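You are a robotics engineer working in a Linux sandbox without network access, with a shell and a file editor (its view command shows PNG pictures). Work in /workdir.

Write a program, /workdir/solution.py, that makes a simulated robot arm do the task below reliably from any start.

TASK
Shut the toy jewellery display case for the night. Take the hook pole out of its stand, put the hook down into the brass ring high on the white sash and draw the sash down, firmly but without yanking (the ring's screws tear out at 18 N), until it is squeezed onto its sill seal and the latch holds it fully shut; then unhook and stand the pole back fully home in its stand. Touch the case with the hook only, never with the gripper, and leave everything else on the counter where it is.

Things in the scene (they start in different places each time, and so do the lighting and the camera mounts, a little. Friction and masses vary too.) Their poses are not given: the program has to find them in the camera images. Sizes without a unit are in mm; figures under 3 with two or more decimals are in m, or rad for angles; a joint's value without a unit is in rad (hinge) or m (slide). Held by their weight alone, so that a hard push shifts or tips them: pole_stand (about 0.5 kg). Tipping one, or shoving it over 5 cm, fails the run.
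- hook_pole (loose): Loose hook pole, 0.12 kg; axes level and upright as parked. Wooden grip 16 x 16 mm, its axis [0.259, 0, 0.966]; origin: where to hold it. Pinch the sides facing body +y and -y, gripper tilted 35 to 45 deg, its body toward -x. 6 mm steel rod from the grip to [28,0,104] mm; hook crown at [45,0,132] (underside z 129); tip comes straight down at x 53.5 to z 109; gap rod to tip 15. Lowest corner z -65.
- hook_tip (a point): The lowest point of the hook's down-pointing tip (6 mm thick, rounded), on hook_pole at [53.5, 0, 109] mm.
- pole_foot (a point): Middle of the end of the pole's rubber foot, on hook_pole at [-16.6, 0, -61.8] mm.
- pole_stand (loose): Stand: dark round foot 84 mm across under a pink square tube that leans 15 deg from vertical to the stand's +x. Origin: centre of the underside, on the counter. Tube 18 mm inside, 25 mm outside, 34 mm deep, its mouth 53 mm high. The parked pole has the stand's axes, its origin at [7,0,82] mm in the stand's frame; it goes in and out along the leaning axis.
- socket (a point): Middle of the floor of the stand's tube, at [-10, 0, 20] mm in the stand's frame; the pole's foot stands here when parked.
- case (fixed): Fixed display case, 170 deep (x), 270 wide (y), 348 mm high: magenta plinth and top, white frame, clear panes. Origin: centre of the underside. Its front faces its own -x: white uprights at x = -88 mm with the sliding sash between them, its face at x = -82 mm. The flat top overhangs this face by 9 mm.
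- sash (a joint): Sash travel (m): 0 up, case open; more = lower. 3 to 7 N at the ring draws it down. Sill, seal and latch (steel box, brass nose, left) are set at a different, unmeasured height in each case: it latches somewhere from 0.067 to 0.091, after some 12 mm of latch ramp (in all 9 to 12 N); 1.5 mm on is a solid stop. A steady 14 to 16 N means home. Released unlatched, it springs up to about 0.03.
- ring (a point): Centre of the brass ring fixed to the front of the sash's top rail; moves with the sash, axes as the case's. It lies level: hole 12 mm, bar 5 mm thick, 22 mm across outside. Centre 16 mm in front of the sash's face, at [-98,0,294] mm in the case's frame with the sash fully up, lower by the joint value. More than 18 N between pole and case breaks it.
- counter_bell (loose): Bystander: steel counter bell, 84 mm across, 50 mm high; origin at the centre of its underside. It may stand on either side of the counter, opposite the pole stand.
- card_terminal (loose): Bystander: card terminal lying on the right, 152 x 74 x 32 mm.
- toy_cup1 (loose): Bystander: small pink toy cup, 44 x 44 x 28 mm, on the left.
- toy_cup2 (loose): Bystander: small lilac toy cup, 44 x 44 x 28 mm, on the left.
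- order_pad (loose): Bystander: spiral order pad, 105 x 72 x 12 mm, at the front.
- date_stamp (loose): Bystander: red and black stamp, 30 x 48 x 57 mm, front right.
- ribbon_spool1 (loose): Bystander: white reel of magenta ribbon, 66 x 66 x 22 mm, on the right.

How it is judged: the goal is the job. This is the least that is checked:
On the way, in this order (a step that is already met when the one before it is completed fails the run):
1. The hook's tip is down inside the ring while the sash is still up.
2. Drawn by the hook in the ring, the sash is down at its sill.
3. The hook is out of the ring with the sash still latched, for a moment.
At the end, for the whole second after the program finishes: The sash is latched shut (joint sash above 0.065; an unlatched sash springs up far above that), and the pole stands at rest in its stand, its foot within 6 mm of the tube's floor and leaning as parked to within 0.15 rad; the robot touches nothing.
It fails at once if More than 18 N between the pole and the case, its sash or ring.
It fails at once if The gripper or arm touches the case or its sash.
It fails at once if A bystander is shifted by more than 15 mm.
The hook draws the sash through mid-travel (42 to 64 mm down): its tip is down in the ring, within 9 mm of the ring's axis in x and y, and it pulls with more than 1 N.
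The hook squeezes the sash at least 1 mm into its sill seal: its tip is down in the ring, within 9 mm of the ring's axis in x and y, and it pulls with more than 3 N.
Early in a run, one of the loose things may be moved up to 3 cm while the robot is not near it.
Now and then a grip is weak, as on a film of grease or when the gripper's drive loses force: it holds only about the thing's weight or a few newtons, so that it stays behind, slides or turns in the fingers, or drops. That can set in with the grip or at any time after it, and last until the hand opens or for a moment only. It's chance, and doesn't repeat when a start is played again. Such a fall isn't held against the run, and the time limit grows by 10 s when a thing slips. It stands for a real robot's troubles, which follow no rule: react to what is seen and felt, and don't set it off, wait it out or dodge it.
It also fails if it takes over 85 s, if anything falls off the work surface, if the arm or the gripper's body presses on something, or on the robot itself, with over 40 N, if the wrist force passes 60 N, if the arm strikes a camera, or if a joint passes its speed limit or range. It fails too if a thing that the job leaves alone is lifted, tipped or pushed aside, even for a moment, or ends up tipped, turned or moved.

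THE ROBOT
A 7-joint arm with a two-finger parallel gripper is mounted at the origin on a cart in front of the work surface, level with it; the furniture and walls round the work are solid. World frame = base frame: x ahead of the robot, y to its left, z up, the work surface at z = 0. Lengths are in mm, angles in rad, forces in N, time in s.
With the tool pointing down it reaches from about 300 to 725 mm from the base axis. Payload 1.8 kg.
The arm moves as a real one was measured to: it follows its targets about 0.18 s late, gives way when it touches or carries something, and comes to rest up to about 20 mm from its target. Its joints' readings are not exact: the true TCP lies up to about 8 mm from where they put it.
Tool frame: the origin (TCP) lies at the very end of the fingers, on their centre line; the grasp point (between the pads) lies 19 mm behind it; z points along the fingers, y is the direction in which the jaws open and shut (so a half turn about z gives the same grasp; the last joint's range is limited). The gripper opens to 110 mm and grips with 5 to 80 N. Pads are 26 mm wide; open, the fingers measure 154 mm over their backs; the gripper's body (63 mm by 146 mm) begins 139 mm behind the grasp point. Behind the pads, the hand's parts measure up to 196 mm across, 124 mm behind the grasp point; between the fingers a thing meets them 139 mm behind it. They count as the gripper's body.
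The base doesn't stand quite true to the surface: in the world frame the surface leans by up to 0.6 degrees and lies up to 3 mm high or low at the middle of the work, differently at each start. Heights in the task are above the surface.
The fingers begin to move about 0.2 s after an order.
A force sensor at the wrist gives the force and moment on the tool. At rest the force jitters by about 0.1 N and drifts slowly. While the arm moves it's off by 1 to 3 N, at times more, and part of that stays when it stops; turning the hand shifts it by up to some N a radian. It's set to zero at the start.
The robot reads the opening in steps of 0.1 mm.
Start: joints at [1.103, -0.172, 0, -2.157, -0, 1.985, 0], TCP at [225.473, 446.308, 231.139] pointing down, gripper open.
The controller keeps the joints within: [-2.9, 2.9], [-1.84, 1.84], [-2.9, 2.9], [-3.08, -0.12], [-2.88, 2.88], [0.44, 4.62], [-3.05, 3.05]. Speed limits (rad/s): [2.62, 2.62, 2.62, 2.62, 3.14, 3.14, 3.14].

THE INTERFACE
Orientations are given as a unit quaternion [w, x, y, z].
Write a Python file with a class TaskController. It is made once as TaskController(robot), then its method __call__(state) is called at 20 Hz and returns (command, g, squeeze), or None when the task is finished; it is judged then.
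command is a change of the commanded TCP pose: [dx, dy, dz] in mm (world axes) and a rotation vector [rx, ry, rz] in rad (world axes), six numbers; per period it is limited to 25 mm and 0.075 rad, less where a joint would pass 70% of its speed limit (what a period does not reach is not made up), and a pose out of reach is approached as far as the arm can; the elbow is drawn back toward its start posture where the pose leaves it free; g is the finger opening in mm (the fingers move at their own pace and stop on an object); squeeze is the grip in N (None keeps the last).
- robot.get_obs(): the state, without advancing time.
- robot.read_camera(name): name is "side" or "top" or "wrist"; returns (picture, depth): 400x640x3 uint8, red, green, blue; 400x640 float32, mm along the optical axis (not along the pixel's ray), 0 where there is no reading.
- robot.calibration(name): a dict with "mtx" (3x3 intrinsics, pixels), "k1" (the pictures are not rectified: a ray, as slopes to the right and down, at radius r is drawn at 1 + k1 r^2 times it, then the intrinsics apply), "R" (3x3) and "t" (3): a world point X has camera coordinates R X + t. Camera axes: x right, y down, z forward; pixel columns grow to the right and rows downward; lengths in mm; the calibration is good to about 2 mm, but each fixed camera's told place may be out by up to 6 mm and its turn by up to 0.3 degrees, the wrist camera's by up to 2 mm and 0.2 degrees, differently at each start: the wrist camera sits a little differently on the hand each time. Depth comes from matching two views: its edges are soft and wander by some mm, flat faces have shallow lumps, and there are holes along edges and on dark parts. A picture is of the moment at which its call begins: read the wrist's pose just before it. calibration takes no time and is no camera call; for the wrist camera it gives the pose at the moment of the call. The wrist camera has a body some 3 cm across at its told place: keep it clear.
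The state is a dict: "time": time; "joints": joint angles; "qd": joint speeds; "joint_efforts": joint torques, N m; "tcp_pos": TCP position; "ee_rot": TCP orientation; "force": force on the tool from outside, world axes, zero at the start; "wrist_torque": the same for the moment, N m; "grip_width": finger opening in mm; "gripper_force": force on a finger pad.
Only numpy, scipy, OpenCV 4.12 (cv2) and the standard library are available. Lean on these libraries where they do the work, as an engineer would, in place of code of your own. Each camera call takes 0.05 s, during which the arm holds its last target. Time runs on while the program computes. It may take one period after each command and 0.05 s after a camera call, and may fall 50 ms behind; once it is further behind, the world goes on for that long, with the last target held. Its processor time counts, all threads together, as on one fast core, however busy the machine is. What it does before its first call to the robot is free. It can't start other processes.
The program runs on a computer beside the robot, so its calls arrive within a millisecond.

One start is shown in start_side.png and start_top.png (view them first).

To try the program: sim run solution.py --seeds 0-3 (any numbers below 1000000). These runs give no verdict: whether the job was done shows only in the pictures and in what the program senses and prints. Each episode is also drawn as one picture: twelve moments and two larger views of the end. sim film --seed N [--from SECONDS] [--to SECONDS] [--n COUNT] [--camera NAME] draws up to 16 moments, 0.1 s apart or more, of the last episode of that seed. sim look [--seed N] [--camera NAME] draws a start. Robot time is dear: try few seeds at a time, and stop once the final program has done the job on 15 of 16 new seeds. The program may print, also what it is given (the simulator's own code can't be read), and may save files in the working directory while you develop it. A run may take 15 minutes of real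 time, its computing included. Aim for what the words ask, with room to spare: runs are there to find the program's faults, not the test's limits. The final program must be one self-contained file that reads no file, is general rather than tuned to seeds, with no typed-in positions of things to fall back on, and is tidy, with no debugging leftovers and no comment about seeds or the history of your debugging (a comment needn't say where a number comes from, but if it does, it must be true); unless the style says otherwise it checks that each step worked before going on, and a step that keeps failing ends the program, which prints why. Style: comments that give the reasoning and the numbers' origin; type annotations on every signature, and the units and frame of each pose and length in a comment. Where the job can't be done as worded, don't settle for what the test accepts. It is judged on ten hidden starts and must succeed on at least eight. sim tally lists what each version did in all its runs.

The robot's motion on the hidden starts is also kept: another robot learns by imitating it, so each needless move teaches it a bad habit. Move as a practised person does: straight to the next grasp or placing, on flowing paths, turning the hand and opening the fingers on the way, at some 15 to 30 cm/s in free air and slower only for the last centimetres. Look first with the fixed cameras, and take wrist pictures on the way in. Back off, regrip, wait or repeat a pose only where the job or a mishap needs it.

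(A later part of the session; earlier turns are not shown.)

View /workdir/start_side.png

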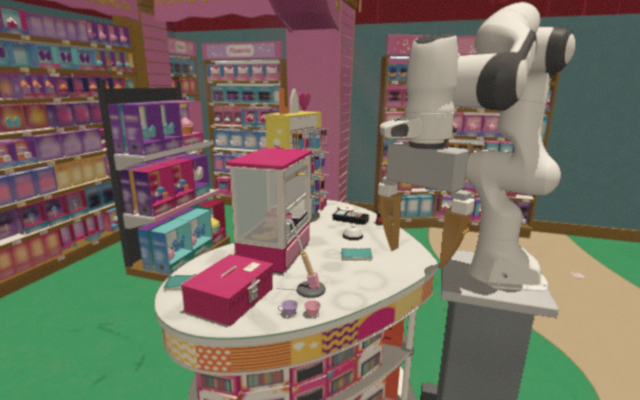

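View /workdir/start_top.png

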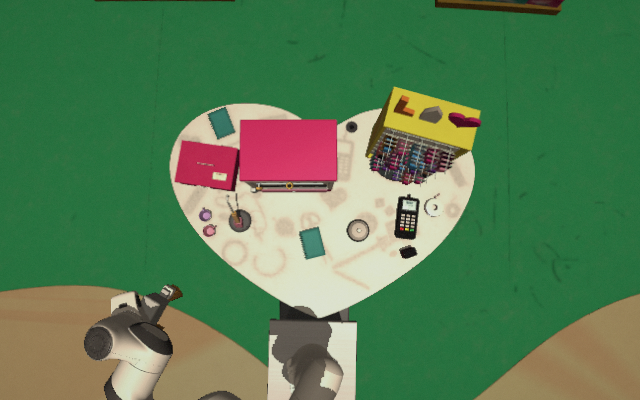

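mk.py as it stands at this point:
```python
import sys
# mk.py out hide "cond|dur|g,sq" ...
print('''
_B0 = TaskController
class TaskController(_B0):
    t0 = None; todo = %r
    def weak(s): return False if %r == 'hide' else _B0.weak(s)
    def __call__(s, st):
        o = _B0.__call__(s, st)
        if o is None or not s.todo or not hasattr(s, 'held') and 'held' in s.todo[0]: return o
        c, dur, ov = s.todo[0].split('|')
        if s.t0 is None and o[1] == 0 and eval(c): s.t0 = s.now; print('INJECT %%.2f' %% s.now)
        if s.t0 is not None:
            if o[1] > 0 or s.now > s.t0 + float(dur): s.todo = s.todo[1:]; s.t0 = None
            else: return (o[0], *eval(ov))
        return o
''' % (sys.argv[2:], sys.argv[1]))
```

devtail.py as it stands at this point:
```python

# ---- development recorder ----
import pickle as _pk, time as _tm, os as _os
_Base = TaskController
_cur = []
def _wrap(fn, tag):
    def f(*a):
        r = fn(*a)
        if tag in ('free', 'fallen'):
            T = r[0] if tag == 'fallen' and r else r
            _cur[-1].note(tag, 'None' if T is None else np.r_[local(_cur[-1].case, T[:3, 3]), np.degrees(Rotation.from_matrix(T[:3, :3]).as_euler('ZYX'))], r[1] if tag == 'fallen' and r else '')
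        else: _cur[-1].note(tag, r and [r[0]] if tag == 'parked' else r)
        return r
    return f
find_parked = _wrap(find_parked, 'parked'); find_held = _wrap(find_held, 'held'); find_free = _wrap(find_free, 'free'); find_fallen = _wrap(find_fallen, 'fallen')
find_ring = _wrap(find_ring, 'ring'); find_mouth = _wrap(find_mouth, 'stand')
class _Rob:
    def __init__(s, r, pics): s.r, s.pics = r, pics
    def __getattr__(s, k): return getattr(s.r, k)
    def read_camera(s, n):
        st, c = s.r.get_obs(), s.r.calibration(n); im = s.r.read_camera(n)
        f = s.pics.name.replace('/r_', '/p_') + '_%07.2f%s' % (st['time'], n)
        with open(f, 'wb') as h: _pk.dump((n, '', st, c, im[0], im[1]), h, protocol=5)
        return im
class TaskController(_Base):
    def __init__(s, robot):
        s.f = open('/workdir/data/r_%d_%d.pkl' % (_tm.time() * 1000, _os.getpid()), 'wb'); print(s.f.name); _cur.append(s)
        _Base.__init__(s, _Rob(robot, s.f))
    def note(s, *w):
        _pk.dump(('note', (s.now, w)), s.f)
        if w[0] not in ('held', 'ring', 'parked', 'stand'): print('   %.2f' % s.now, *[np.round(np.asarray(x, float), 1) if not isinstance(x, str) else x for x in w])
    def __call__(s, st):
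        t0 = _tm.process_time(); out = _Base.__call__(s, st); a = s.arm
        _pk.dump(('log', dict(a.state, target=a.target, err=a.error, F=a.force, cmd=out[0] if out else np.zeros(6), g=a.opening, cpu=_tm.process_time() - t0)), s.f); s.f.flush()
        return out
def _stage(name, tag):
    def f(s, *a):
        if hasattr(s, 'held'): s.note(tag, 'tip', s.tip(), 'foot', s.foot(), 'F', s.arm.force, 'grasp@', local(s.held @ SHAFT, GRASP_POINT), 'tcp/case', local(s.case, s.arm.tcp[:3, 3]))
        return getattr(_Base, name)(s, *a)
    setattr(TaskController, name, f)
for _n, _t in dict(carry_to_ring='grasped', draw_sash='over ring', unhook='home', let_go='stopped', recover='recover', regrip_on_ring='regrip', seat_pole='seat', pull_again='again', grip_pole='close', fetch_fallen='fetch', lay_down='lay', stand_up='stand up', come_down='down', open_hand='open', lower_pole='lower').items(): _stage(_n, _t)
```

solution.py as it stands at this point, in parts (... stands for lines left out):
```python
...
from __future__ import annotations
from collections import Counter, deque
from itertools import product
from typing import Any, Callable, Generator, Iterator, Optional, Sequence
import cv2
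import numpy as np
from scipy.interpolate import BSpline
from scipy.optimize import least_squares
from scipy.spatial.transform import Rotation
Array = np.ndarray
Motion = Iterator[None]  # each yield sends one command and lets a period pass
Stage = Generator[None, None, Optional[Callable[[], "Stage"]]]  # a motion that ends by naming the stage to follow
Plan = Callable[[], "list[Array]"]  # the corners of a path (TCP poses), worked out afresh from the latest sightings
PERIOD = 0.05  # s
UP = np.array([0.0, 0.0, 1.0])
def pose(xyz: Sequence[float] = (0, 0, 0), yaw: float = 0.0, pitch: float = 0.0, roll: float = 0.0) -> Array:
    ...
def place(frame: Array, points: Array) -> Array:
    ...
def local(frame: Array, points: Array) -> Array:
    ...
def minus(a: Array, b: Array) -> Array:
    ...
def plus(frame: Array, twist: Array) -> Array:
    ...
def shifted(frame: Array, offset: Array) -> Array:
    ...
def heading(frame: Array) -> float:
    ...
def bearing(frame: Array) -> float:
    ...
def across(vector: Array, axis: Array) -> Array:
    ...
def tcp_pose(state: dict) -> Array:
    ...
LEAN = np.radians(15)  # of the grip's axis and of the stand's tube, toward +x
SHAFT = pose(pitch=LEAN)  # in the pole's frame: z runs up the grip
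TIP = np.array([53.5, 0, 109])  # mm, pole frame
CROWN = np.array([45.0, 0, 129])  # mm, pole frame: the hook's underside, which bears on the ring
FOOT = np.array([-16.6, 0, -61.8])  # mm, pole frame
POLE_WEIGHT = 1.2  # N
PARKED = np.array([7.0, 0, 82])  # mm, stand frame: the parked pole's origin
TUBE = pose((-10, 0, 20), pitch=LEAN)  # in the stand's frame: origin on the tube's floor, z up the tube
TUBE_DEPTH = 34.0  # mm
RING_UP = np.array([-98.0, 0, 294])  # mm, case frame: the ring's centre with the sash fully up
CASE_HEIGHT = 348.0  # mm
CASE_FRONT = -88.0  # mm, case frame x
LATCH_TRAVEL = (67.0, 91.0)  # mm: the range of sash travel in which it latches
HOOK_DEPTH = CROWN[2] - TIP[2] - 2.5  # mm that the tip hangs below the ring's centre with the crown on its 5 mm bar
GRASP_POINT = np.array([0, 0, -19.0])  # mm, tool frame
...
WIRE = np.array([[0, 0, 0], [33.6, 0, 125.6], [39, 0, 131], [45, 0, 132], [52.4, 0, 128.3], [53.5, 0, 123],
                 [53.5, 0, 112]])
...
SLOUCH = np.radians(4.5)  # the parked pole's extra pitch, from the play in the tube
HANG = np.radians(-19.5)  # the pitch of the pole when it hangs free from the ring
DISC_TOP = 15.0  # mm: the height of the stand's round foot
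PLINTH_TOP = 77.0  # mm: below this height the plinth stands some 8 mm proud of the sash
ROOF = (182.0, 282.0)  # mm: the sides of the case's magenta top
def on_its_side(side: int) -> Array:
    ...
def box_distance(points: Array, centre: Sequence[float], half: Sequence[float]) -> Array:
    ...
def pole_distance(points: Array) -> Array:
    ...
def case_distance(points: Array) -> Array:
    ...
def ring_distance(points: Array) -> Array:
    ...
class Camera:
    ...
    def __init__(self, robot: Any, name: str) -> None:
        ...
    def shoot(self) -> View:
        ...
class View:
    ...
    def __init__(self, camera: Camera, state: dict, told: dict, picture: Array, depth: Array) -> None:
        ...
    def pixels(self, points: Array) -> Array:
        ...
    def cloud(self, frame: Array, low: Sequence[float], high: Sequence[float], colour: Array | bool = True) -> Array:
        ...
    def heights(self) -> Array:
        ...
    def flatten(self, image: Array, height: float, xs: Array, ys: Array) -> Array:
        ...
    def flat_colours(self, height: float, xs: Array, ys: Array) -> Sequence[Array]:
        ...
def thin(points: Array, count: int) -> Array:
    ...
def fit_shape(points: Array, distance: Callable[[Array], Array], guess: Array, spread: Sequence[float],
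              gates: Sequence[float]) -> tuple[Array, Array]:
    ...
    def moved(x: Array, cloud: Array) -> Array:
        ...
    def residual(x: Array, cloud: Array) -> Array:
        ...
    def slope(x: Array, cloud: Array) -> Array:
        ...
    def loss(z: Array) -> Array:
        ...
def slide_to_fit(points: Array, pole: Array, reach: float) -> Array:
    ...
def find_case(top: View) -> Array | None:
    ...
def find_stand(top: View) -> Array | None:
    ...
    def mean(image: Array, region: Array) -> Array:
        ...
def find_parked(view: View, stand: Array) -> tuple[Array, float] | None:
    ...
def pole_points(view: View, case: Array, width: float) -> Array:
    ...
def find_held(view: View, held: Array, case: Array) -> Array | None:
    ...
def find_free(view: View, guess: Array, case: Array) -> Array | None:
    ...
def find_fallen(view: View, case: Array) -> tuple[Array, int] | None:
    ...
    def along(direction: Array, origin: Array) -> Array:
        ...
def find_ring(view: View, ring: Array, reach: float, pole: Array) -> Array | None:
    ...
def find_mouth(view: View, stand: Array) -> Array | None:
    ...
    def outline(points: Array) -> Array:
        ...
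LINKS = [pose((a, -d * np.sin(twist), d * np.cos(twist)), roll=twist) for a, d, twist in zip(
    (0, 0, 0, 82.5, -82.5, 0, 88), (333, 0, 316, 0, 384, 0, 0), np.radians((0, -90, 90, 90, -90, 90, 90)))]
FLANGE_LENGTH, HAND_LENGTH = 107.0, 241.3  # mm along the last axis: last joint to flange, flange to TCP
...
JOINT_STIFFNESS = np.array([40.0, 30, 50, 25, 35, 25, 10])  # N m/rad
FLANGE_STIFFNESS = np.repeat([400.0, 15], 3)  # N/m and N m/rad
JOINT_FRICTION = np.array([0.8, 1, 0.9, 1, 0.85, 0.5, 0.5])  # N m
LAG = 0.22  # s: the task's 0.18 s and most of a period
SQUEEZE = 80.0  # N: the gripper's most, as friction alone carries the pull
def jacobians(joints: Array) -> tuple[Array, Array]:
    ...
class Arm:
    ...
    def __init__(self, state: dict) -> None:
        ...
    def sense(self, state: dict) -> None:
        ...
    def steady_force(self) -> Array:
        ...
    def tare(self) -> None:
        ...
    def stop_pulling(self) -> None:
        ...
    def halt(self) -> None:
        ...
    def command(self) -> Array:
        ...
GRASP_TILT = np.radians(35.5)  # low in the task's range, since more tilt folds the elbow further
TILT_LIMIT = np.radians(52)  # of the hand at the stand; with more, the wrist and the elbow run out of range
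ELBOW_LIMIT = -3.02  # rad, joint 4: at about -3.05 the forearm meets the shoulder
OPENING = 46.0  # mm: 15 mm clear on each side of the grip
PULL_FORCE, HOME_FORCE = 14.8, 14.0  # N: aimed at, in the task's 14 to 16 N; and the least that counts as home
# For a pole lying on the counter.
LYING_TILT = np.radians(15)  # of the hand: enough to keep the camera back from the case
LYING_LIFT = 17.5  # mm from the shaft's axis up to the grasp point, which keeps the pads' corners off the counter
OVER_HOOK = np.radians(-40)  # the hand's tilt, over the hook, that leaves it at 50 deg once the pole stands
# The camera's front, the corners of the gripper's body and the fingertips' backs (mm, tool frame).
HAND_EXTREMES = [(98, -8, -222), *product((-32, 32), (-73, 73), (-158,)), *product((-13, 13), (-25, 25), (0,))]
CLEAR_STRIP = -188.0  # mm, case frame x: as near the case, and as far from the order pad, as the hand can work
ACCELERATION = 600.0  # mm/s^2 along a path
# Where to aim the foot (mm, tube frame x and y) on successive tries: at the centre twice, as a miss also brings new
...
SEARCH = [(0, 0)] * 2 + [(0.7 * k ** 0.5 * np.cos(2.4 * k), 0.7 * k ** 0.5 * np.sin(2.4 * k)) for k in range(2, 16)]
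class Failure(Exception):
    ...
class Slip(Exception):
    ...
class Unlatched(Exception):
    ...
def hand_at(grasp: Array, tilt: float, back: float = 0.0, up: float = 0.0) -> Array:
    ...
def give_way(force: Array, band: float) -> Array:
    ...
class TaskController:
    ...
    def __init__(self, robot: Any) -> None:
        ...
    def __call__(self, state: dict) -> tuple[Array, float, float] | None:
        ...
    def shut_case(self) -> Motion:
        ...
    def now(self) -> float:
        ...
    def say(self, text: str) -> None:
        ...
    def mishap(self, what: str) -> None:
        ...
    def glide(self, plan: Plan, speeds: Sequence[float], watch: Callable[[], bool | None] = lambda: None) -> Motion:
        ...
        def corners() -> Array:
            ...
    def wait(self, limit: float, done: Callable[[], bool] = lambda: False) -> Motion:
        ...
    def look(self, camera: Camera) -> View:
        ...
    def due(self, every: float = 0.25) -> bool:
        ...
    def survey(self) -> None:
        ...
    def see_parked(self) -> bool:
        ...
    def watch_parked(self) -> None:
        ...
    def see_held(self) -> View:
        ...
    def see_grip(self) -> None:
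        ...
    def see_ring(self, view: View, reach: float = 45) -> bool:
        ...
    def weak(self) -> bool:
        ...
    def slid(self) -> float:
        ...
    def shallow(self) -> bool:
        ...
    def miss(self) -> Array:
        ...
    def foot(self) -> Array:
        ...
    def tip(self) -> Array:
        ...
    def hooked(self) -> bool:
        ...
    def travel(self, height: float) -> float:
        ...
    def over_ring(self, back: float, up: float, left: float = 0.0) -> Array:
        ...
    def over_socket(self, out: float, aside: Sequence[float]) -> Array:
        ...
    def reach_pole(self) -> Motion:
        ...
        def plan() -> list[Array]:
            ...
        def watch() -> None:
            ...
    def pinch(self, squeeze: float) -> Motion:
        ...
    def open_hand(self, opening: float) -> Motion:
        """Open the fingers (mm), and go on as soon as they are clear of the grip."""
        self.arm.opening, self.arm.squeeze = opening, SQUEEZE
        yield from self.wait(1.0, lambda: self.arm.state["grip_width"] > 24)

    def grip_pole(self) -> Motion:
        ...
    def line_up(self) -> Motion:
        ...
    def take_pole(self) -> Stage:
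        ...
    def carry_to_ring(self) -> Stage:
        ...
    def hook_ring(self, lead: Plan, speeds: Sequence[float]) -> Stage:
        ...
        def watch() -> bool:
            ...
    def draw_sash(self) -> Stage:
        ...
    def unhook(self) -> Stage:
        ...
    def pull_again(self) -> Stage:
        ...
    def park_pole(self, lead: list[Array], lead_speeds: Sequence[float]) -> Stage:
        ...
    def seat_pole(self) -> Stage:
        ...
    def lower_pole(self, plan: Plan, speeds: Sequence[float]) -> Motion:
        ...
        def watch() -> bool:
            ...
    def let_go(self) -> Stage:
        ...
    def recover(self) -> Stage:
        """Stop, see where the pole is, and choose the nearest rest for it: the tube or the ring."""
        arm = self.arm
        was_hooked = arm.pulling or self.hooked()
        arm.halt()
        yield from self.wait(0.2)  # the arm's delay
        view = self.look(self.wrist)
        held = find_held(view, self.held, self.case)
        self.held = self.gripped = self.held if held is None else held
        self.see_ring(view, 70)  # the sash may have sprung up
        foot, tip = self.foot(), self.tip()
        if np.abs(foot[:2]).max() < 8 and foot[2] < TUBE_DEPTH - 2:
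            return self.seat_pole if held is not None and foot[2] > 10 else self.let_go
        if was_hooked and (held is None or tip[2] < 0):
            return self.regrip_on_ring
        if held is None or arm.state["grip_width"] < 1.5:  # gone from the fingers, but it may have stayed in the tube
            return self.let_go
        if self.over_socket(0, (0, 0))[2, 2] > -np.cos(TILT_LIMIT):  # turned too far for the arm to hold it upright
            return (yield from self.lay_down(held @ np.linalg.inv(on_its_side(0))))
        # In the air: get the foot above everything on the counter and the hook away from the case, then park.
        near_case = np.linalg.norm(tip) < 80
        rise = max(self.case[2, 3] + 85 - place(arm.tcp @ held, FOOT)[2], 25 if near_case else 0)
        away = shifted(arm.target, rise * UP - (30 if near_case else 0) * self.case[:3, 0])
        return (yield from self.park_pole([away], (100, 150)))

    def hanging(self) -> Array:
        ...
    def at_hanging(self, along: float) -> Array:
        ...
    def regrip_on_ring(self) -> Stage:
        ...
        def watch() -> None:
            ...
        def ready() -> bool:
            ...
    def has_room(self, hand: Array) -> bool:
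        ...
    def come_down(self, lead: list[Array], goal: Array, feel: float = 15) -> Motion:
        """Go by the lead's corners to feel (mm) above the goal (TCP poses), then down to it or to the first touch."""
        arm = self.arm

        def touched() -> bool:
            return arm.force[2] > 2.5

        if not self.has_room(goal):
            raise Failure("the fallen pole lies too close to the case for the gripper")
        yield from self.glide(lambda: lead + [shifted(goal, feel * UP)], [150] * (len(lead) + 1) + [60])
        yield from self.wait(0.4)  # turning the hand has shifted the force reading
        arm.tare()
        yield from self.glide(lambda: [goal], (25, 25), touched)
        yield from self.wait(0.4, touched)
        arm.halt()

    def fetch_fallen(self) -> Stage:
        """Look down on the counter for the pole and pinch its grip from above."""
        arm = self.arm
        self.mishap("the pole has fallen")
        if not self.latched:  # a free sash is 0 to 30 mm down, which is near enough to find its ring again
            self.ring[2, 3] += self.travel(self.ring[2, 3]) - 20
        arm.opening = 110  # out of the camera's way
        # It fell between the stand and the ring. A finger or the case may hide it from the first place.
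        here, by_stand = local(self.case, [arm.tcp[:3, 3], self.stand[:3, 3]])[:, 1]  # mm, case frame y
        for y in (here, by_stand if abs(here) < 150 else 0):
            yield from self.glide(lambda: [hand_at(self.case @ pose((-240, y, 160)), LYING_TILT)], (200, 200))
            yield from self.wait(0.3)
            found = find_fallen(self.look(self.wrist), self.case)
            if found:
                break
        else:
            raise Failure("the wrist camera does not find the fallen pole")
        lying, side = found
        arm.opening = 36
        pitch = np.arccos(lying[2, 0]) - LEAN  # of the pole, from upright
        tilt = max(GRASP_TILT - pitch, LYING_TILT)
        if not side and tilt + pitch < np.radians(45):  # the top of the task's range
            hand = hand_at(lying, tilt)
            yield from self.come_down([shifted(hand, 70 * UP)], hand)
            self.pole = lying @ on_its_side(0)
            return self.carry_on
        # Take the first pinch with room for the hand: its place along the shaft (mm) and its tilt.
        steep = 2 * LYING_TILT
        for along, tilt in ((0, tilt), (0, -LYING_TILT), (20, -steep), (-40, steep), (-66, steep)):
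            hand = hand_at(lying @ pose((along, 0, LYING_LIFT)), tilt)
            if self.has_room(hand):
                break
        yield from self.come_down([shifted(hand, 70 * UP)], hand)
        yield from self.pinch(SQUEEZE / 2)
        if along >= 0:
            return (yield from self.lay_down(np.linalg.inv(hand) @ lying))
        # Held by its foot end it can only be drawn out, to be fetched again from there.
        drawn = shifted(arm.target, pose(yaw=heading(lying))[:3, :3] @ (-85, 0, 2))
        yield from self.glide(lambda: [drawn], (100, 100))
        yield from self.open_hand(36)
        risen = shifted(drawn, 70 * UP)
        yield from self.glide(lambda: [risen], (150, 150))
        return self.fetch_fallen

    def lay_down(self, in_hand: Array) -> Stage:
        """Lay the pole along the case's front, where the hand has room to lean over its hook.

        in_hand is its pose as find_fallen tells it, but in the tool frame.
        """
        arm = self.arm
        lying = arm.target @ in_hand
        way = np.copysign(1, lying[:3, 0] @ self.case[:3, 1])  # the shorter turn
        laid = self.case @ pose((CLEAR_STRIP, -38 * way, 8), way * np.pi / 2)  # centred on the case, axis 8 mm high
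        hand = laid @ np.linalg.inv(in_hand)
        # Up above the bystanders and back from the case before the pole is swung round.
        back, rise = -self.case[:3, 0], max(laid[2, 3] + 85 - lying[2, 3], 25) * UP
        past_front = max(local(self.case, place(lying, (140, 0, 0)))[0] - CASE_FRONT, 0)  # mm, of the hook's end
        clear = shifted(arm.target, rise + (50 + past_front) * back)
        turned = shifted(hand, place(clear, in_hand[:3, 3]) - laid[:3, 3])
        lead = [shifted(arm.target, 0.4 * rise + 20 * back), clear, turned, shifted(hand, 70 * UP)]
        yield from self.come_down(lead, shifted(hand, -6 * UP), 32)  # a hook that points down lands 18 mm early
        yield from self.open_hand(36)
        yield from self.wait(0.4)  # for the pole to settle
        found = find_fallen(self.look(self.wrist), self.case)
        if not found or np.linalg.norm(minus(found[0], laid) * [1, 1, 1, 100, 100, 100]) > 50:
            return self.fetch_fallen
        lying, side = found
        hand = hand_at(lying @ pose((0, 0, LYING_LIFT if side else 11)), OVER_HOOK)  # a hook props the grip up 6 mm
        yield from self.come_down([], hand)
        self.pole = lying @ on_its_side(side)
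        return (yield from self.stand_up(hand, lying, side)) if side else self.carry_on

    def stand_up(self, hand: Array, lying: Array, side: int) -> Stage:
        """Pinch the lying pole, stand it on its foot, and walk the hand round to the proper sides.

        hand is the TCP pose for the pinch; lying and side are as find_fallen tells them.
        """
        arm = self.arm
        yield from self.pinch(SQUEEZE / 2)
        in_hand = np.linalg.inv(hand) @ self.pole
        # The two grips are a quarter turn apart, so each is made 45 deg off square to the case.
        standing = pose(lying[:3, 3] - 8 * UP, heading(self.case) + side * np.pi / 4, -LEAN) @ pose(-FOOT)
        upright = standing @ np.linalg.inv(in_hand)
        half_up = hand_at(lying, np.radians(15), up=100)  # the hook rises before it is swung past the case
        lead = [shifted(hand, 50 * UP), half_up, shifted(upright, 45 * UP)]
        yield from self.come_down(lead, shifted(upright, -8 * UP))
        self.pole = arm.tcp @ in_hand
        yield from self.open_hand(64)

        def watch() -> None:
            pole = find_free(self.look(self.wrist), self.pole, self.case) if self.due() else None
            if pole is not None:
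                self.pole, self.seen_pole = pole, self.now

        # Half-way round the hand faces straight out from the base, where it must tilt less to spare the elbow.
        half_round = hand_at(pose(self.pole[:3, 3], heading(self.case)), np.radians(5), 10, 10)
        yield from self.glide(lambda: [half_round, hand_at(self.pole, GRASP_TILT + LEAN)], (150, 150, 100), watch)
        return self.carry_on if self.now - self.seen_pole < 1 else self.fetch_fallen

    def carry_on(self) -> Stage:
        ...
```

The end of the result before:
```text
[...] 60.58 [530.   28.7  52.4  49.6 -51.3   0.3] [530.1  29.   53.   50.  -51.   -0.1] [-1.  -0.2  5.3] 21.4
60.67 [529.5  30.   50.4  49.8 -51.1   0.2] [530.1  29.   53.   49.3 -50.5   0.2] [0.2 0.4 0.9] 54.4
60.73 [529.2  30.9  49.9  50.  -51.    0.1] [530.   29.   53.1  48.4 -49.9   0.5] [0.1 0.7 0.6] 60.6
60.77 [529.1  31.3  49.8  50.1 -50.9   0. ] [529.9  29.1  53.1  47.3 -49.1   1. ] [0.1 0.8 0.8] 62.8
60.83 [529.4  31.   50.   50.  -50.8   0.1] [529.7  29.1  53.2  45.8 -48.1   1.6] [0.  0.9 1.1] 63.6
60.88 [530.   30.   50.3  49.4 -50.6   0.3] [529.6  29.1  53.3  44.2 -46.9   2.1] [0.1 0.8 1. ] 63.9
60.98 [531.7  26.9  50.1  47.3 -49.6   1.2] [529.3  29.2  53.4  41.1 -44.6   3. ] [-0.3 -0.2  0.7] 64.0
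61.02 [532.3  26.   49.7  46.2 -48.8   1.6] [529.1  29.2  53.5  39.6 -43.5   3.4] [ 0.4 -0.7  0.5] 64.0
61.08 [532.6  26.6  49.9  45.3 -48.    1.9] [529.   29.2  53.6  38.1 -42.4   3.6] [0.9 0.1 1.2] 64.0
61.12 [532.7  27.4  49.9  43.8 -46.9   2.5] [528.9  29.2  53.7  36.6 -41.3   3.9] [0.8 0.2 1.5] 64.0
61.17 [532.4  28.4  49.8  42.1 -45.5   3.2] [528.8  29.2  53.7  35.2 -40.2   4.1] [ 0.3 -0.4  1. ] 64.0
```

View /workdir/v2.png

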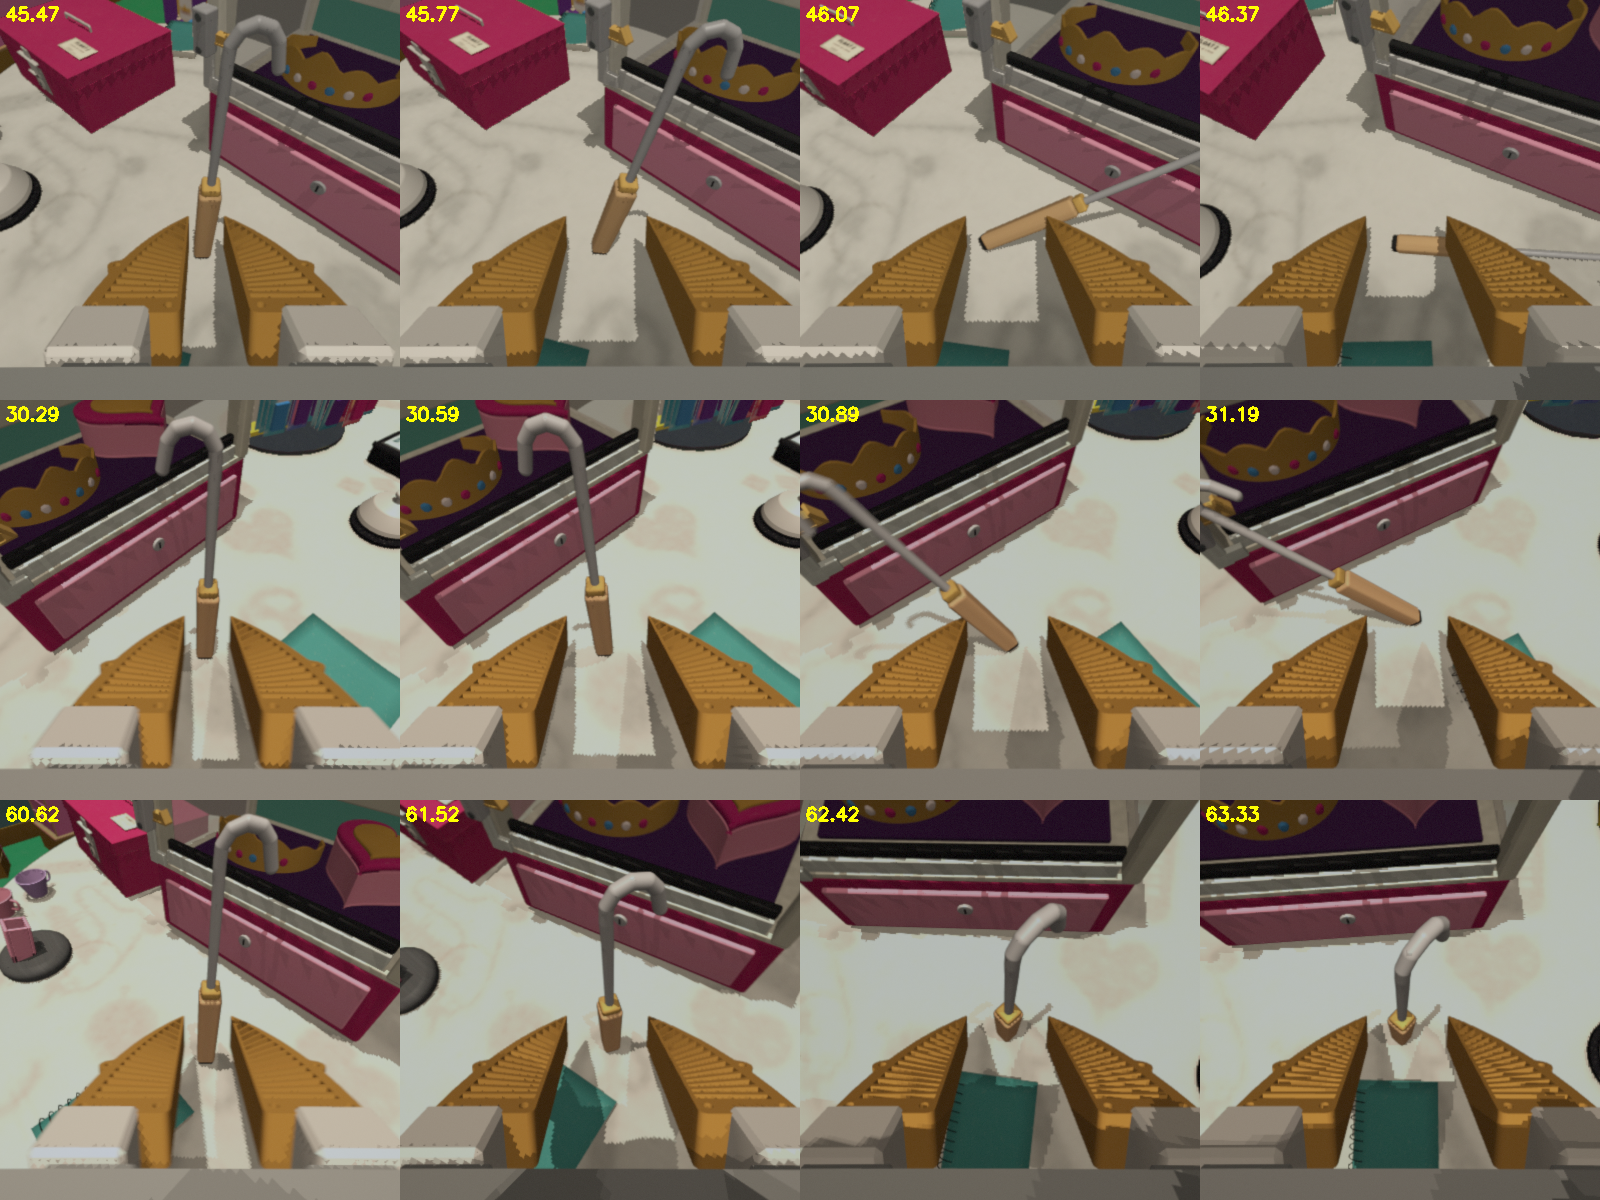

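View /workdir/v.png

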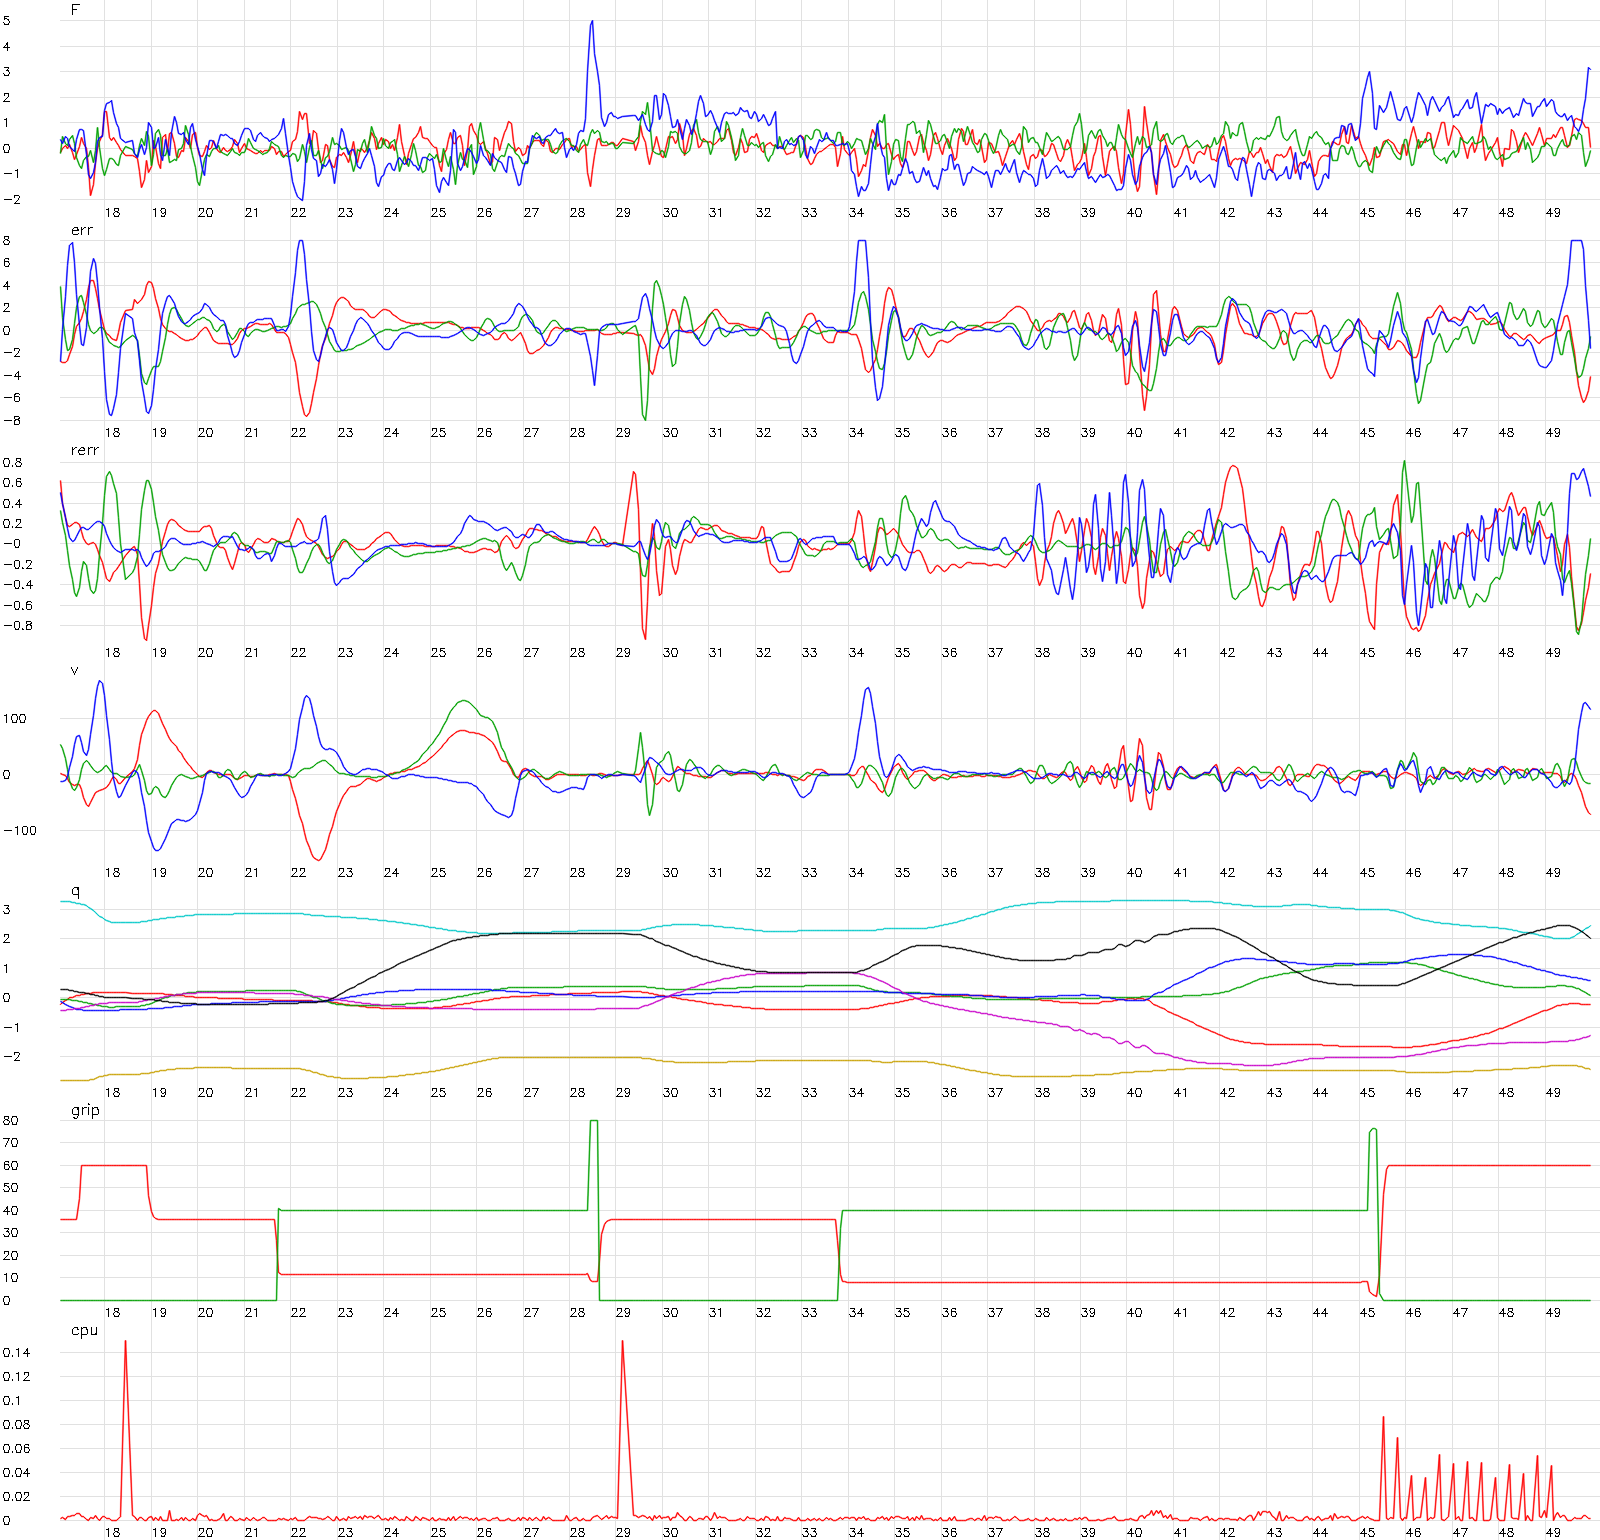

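```bash
cd /workdir && python - <<'EOF'
s=open('solution.py').read()
def rep(a,b):
    global s
    assert s.count(a)==1,a
    s=s.replace(a,b)
rep("        self.arm.opening, self.arm.squeeze = opening, SQUEEZE\n","        self.arm.opening = opening\n")
rep("LYING_LIFT = 17.5  # mm from the shaft's axis up to the grasp point, which keeps the pads' corners off the counter","LYING_LIFT = 14.0  # mm from the shaft's axis up to the grasp point when the pads' corners just reach the counter")
rep("""        hand = hand_at(lying @ pose((0, 0, LYING_LIFT if side else 11)), OVER_HOOK)  # a hook props the grip up 6 mm
""","""        hand = hand_at(lying @ pose((0, 0, LYING_LIFT - (0 if side else 6))), OVER_HOOK)  # a hook props it up 6 mm
""")
rep("self.lay_down(held @ np.linalg.inv(on_its_side(0)))","self.lay_down(held @ np.linalg.inv(on_its_side(0)), 0)")
rep("self.lay_down(np.linalg.inv(hand) @ lying)","self.lay_down(np.linalg.inv(hand) @ lying, side)")
rep("def lay_down(self, in_hand: Array)","def lay_down(self, in_hand: Array, side: int)")
rep("in_hand is its pose as find_fallen tells it, but in the tool frame.","in_hand and side are as find_fallen tells them, but in the tool frame.")
rep("""        way = np.copysign(1, lying[:3, 0] @ self.case[:3, 1])  # the shorter turn
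""","""        # With its hook toward the case it needs the least turning later, if the wrist can bring it round that way.
        ahead, left, _ = lying[:3, 0] @ self.case[:3, :3]
        way = -side if side and ahead > 0.25 else np.copysign(1, left)
""")
rep("""        past_front = max(local(self.case, place(lying, (140, 0, 0)))[0] - CASE_FRONT, 0)  # mm, of the hook's end
        clear = shifted(arm.target, rise + (50 + past_front) * back)
""","""        lacking = local(self.case, lying[:3, 3])[0] + 160 - CASE_FRONT  # mm; the hook's end swings at 140 mm
        clear = shifted(arm.target, rise + max(lacking, 30) * back)
""")
rep("[150] * (len(lead) + 1) + [60])","[200] * (len(lead) + 1) + [80])")
rep("(25, 25), touched)","(20, 20), touched)")
rep("""        yield from self.open_hand(64)

        def watch() -> None:
            pole = find_free(self.look(self.wrist), self.pole, self.case) if self.due() else None
            if pole is not None:
                self.pole, self.seen_pole = pole, self.now
""","""        # The least rocking would topple it toward its hook, so the fingers cage it while it settles.
        for opening in np.linspace(15, 23, 24):
            arm.opening = opening
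            yield
        yield from self.open_hand(64)
        self.seen_pole = self.now

        def watch() -> bool:
            pole = find_free(self.look(self.wrist), self.pole, self.case) if self.due() else None
            if pole is not None and (pole @ SHAFT)[2, 2] > np.cos(np.radians(5)):
                self.pole, self.seen_pole = pole, self.now
            return self.now - self.seen_pole > 1
""")
rep("(150, 150, 100), watch)","(200, 200, 120), watch)")
open('solution.py','w').write(s)
EOF
awk 'length>120{print FILENAME": "FNR": "length}' solution.py
python mk.py hide "abs(s.foot()[1])>70 and s.foot()[2]>42 and 'held'|99|15.99,5" > injC.py
sed -i "s/def _stage(name, tag):/np.set_printoptions(suppress=True)\ndef _stage(name, tag):/" devtail.py
cat solution.py injC.py devtail.py > devA.py; cat solution.py injD.py devtail.py > devB.py
(sim run devA.py --seeds 3 > A.txt 2>&1 &  sleep 2; sim run devB.py --seeds 8 > B.txt 2>&1; wait); cat A.txt B.txt | sed 's/tip \[.*\] F/F/; s/grasp@.*tcp/tcp/'
```

```text
seed 3: ran (35.92 s, 1.02 s of it while the program computed)
  peaks (forces smoothed over 0.04 s; joint_speed as a share of its limit): {'wrist_N': 3.89, 'joint_speed': 0.41}
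  printed:
    /workdir/data/r_1799222274658_3782.pkl
       5.06 grasped F [ 0.1 -0.5 -0.6] tcp/case [-213.6 -194.5   66.4]
    INJECT 6.76
    7.4 s: the pole slid in the fingers
       7.36 recover F [-0.8 -0.   0.8] tcp/case [-173.5  -16.7  199.7]
       7.61 lay F [ 0.9  0.3 -0.5] tcp/case [-161.7  -20.5  185. ]
       7.61 down F [ 0.9  0.3 -0.5] tcp/case [-161.7  -20.5  185. ]
       12.86 open F [ 0.1 -0.1  0.6] tcp/case [-184.9   53.5  105.2]
       13.56 fallen None 
       13.56 fetch F [ 0.1 -0.2  0.4] tcp/case [-184.9   53.6  105.2]
    13.6 s: the pole has fallen
       16.24 fallen [-163.   -31.8   44.6   37.1  -37.5   -0. ] 0.0
       16.24 down F [ 0.5 -0.3  0.6] tcp/case [-236.6   53.6  142.6]
       19.75 lay F [ 0.8 -0.   0.7] tcp/case [-165.9  -33.8   36.9]
       19.75 down F [ 0.8 -0.   0.7] tcp/case [-165.9  -33.8   36.9]
       24.30 open F [-0.5  0.3  2.8] tcp/case [-187.5  -45.2    5. ]
       25.05 fallen [-188.7  -37.3    9.1   90.8    0.4    0. ] 0.0
       25.05 down F [-0.3 -0.1  2.2] tcp/case [-187.1  -45.7    5.2]
       27.18 close F [-0.3  0.3  3.9] tcp/case [-189.3  -49.8    7.7]
    30.4 s: the pole is not where it was held
       30.38 recover F [ 0.5 -1.3 -3.9] tcp/case [-188.1  -61.4   89.8]
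       30.62 lower F [ 0.7 -1.1 -3.7] tcp/case [-186.8  -59.6   88.6]
    30.9 s: the pole is not where it was held
       30.94 recover F [ 1.3  0.2 -4.2] tcp/case [-185.3  -61.    95.8]
       31.20 stopped F [-0.2 -1.6 -1.7] tcp/case [-185.3  -71.1  109.3]
       31.20 open F [-0.2 -1.6 -1.7] tcp/case [-185.3  -71.1  109.3]
       31.90 fetch F [ 0.7 -0.3 -2.8] tcp/case [-184.1  -60.7   99.9]
    31.9 s: the pole has fallen
       34.55 fallen [-158.5   33.     8.    86.     0.9   -0. ] 0.0
       34.55 down F [ 1.  -0.2 -2.7] tcp/case [-236.2  -61.7  142.4]
    34.5 s: giving up: the fallen pole lies too close to the case for the gripper
seed 3 drawn, picture: /workdir/pics/film_39_3.png
1 run
seed 8: ran (57.1 s, 1.7 s of it while the program computed)
  peaks (forces smoothed over 0.04 s; joint_speed as a share of its limit): {'wrist_N': 31.56, 'joint_speed': 0.46}
  printed:
    /workdir/data/r_1799222276381_3789.pkl
       4.28 grasped F [-0.4  0.4 -0.5] tcp/case [-207.6  200.    64.4]
    4.9 s: the pole slid in the fingers
       4.88 recover F [ 0.4 -0.1  0.6] tcp/case [-204.   198.7   80.8]
       5.12 stopped F [-0.5 -0.2  0.5] tcp/case [-202.5  198.7   86.2]
       5.12 open F [-0.5 -0.2  0.5] tcp/case [-202.5  198.7   86.2]
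       6.08 close F [-0.3 -0.6  0.1] tcp/case [-210.   201.1   67.9]
       6.47 grasped F [-0.2 -0.3 -0.4] tcp/case [-207.5  200.9   65.1]
    INJECT 8.22
    8.8 s: the pole slid in the fingers
       8.78 recover F [-0.7 -0.3  0.6] tcp/case [-177.3    2.7  197.8]
       9.03 stopped F [ 1.7  0.4 -1.2] tcp/case [-153.8   22.8  183.2]
       9.03 open F [ 1.7  0.4 -1.2] tcp/case [-153.8   22.8  183.2]
       9.62 fetch F [0.3 0.3 0.6] tcp/case [-175.    14.3  197.8]
    9.6 s: the pole has fallen
       11.18 fallen None 
       12.79 fallen [-198.8  -63.2   11.8 -137.2    0.3    0. ] -1.0
       12.79 down F [ 0.5 -0.3  0.6] tcp/case [-233.1  198.8  140.2]
       18.82 lay F [-1.6 -0.7  1.8] tcp/case [-204.9  -67.6   24. ]
       18.82 down F [-1.6 -0.7  1.8] tcp/case [-204.9  -67.6   24. ]
       23.32 open F [-0.8 -0.2  3. ] tcp/case [-187.9   33.     1.6]
       24.07 fallen [-201.1  -61.6    9.3 -135.9   -0.1    0. ] -1.0
       24.07 fetch F [-0.2  0.   3.2] tcp/case [-187.6   33.1    1.7]
    24.1 s: the pole has fallen
       26.98 fallen None 
       28.52 fallen [-198.4  -62.9   11.8 -137.     0.1    0. ] -1.0
       28.52 down F [-0.5 -0.8  0.1] tcp/case [-233.3  199.4  140.2]
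       34.83 lay F [-4.  -2.7  0.5] tcp/case [-206.   -66.5   20.1]
       34.83 down F [-4.  -2.7  0.5] tcp/case [-206.   -66.5   20.1]
       39.33 open F [-0.5 -0.1  2.9] tcp/case [-187.9   33.     1.6]
       40.08 fallen [-201.1  -62.1    9.3 -136.    -0.1   -0. ] -1.0
       40.08 fetch F [-0.3 -0.2  2.9] tcp/case [-187.6   33.1    1.6]
    40.1 s: the pole has fallen
       42.91 fallen None 
       44.42 fallen [-197.8  -62.3   12.  -137.2    0.2    0. ] -1.0
       44.42 down F [-0.6 -0.6 -0. ] tcp/case [-233.3  199.3  140.2]
       50.48 lay F [ 2.2  1.8 -0.5] tcp/case [-202.4  -65.5   26.4]
       50.48 down F [ 2.2  1.8 -0.5] tcp/case [-202.4  -65.5   26.4]
       54.93 open F [-0.7  0.2  2.6] tcp/case [-188.    33.     1.9]
       55.68 fallen [-201.4  -62.1    9.2 -136.    -0.1   -0. ] -1.0
       55.68 fetch F [-0.6 -0.1  3.1] tcp/case [-187.8   33.1    1.8]
    55.7 s: the pole has fallen
    55.7 s: giving up: time after time the pole has fallen
seed 8 drawn, picture: /workdir/pics/film_40_8.png
1 run
```

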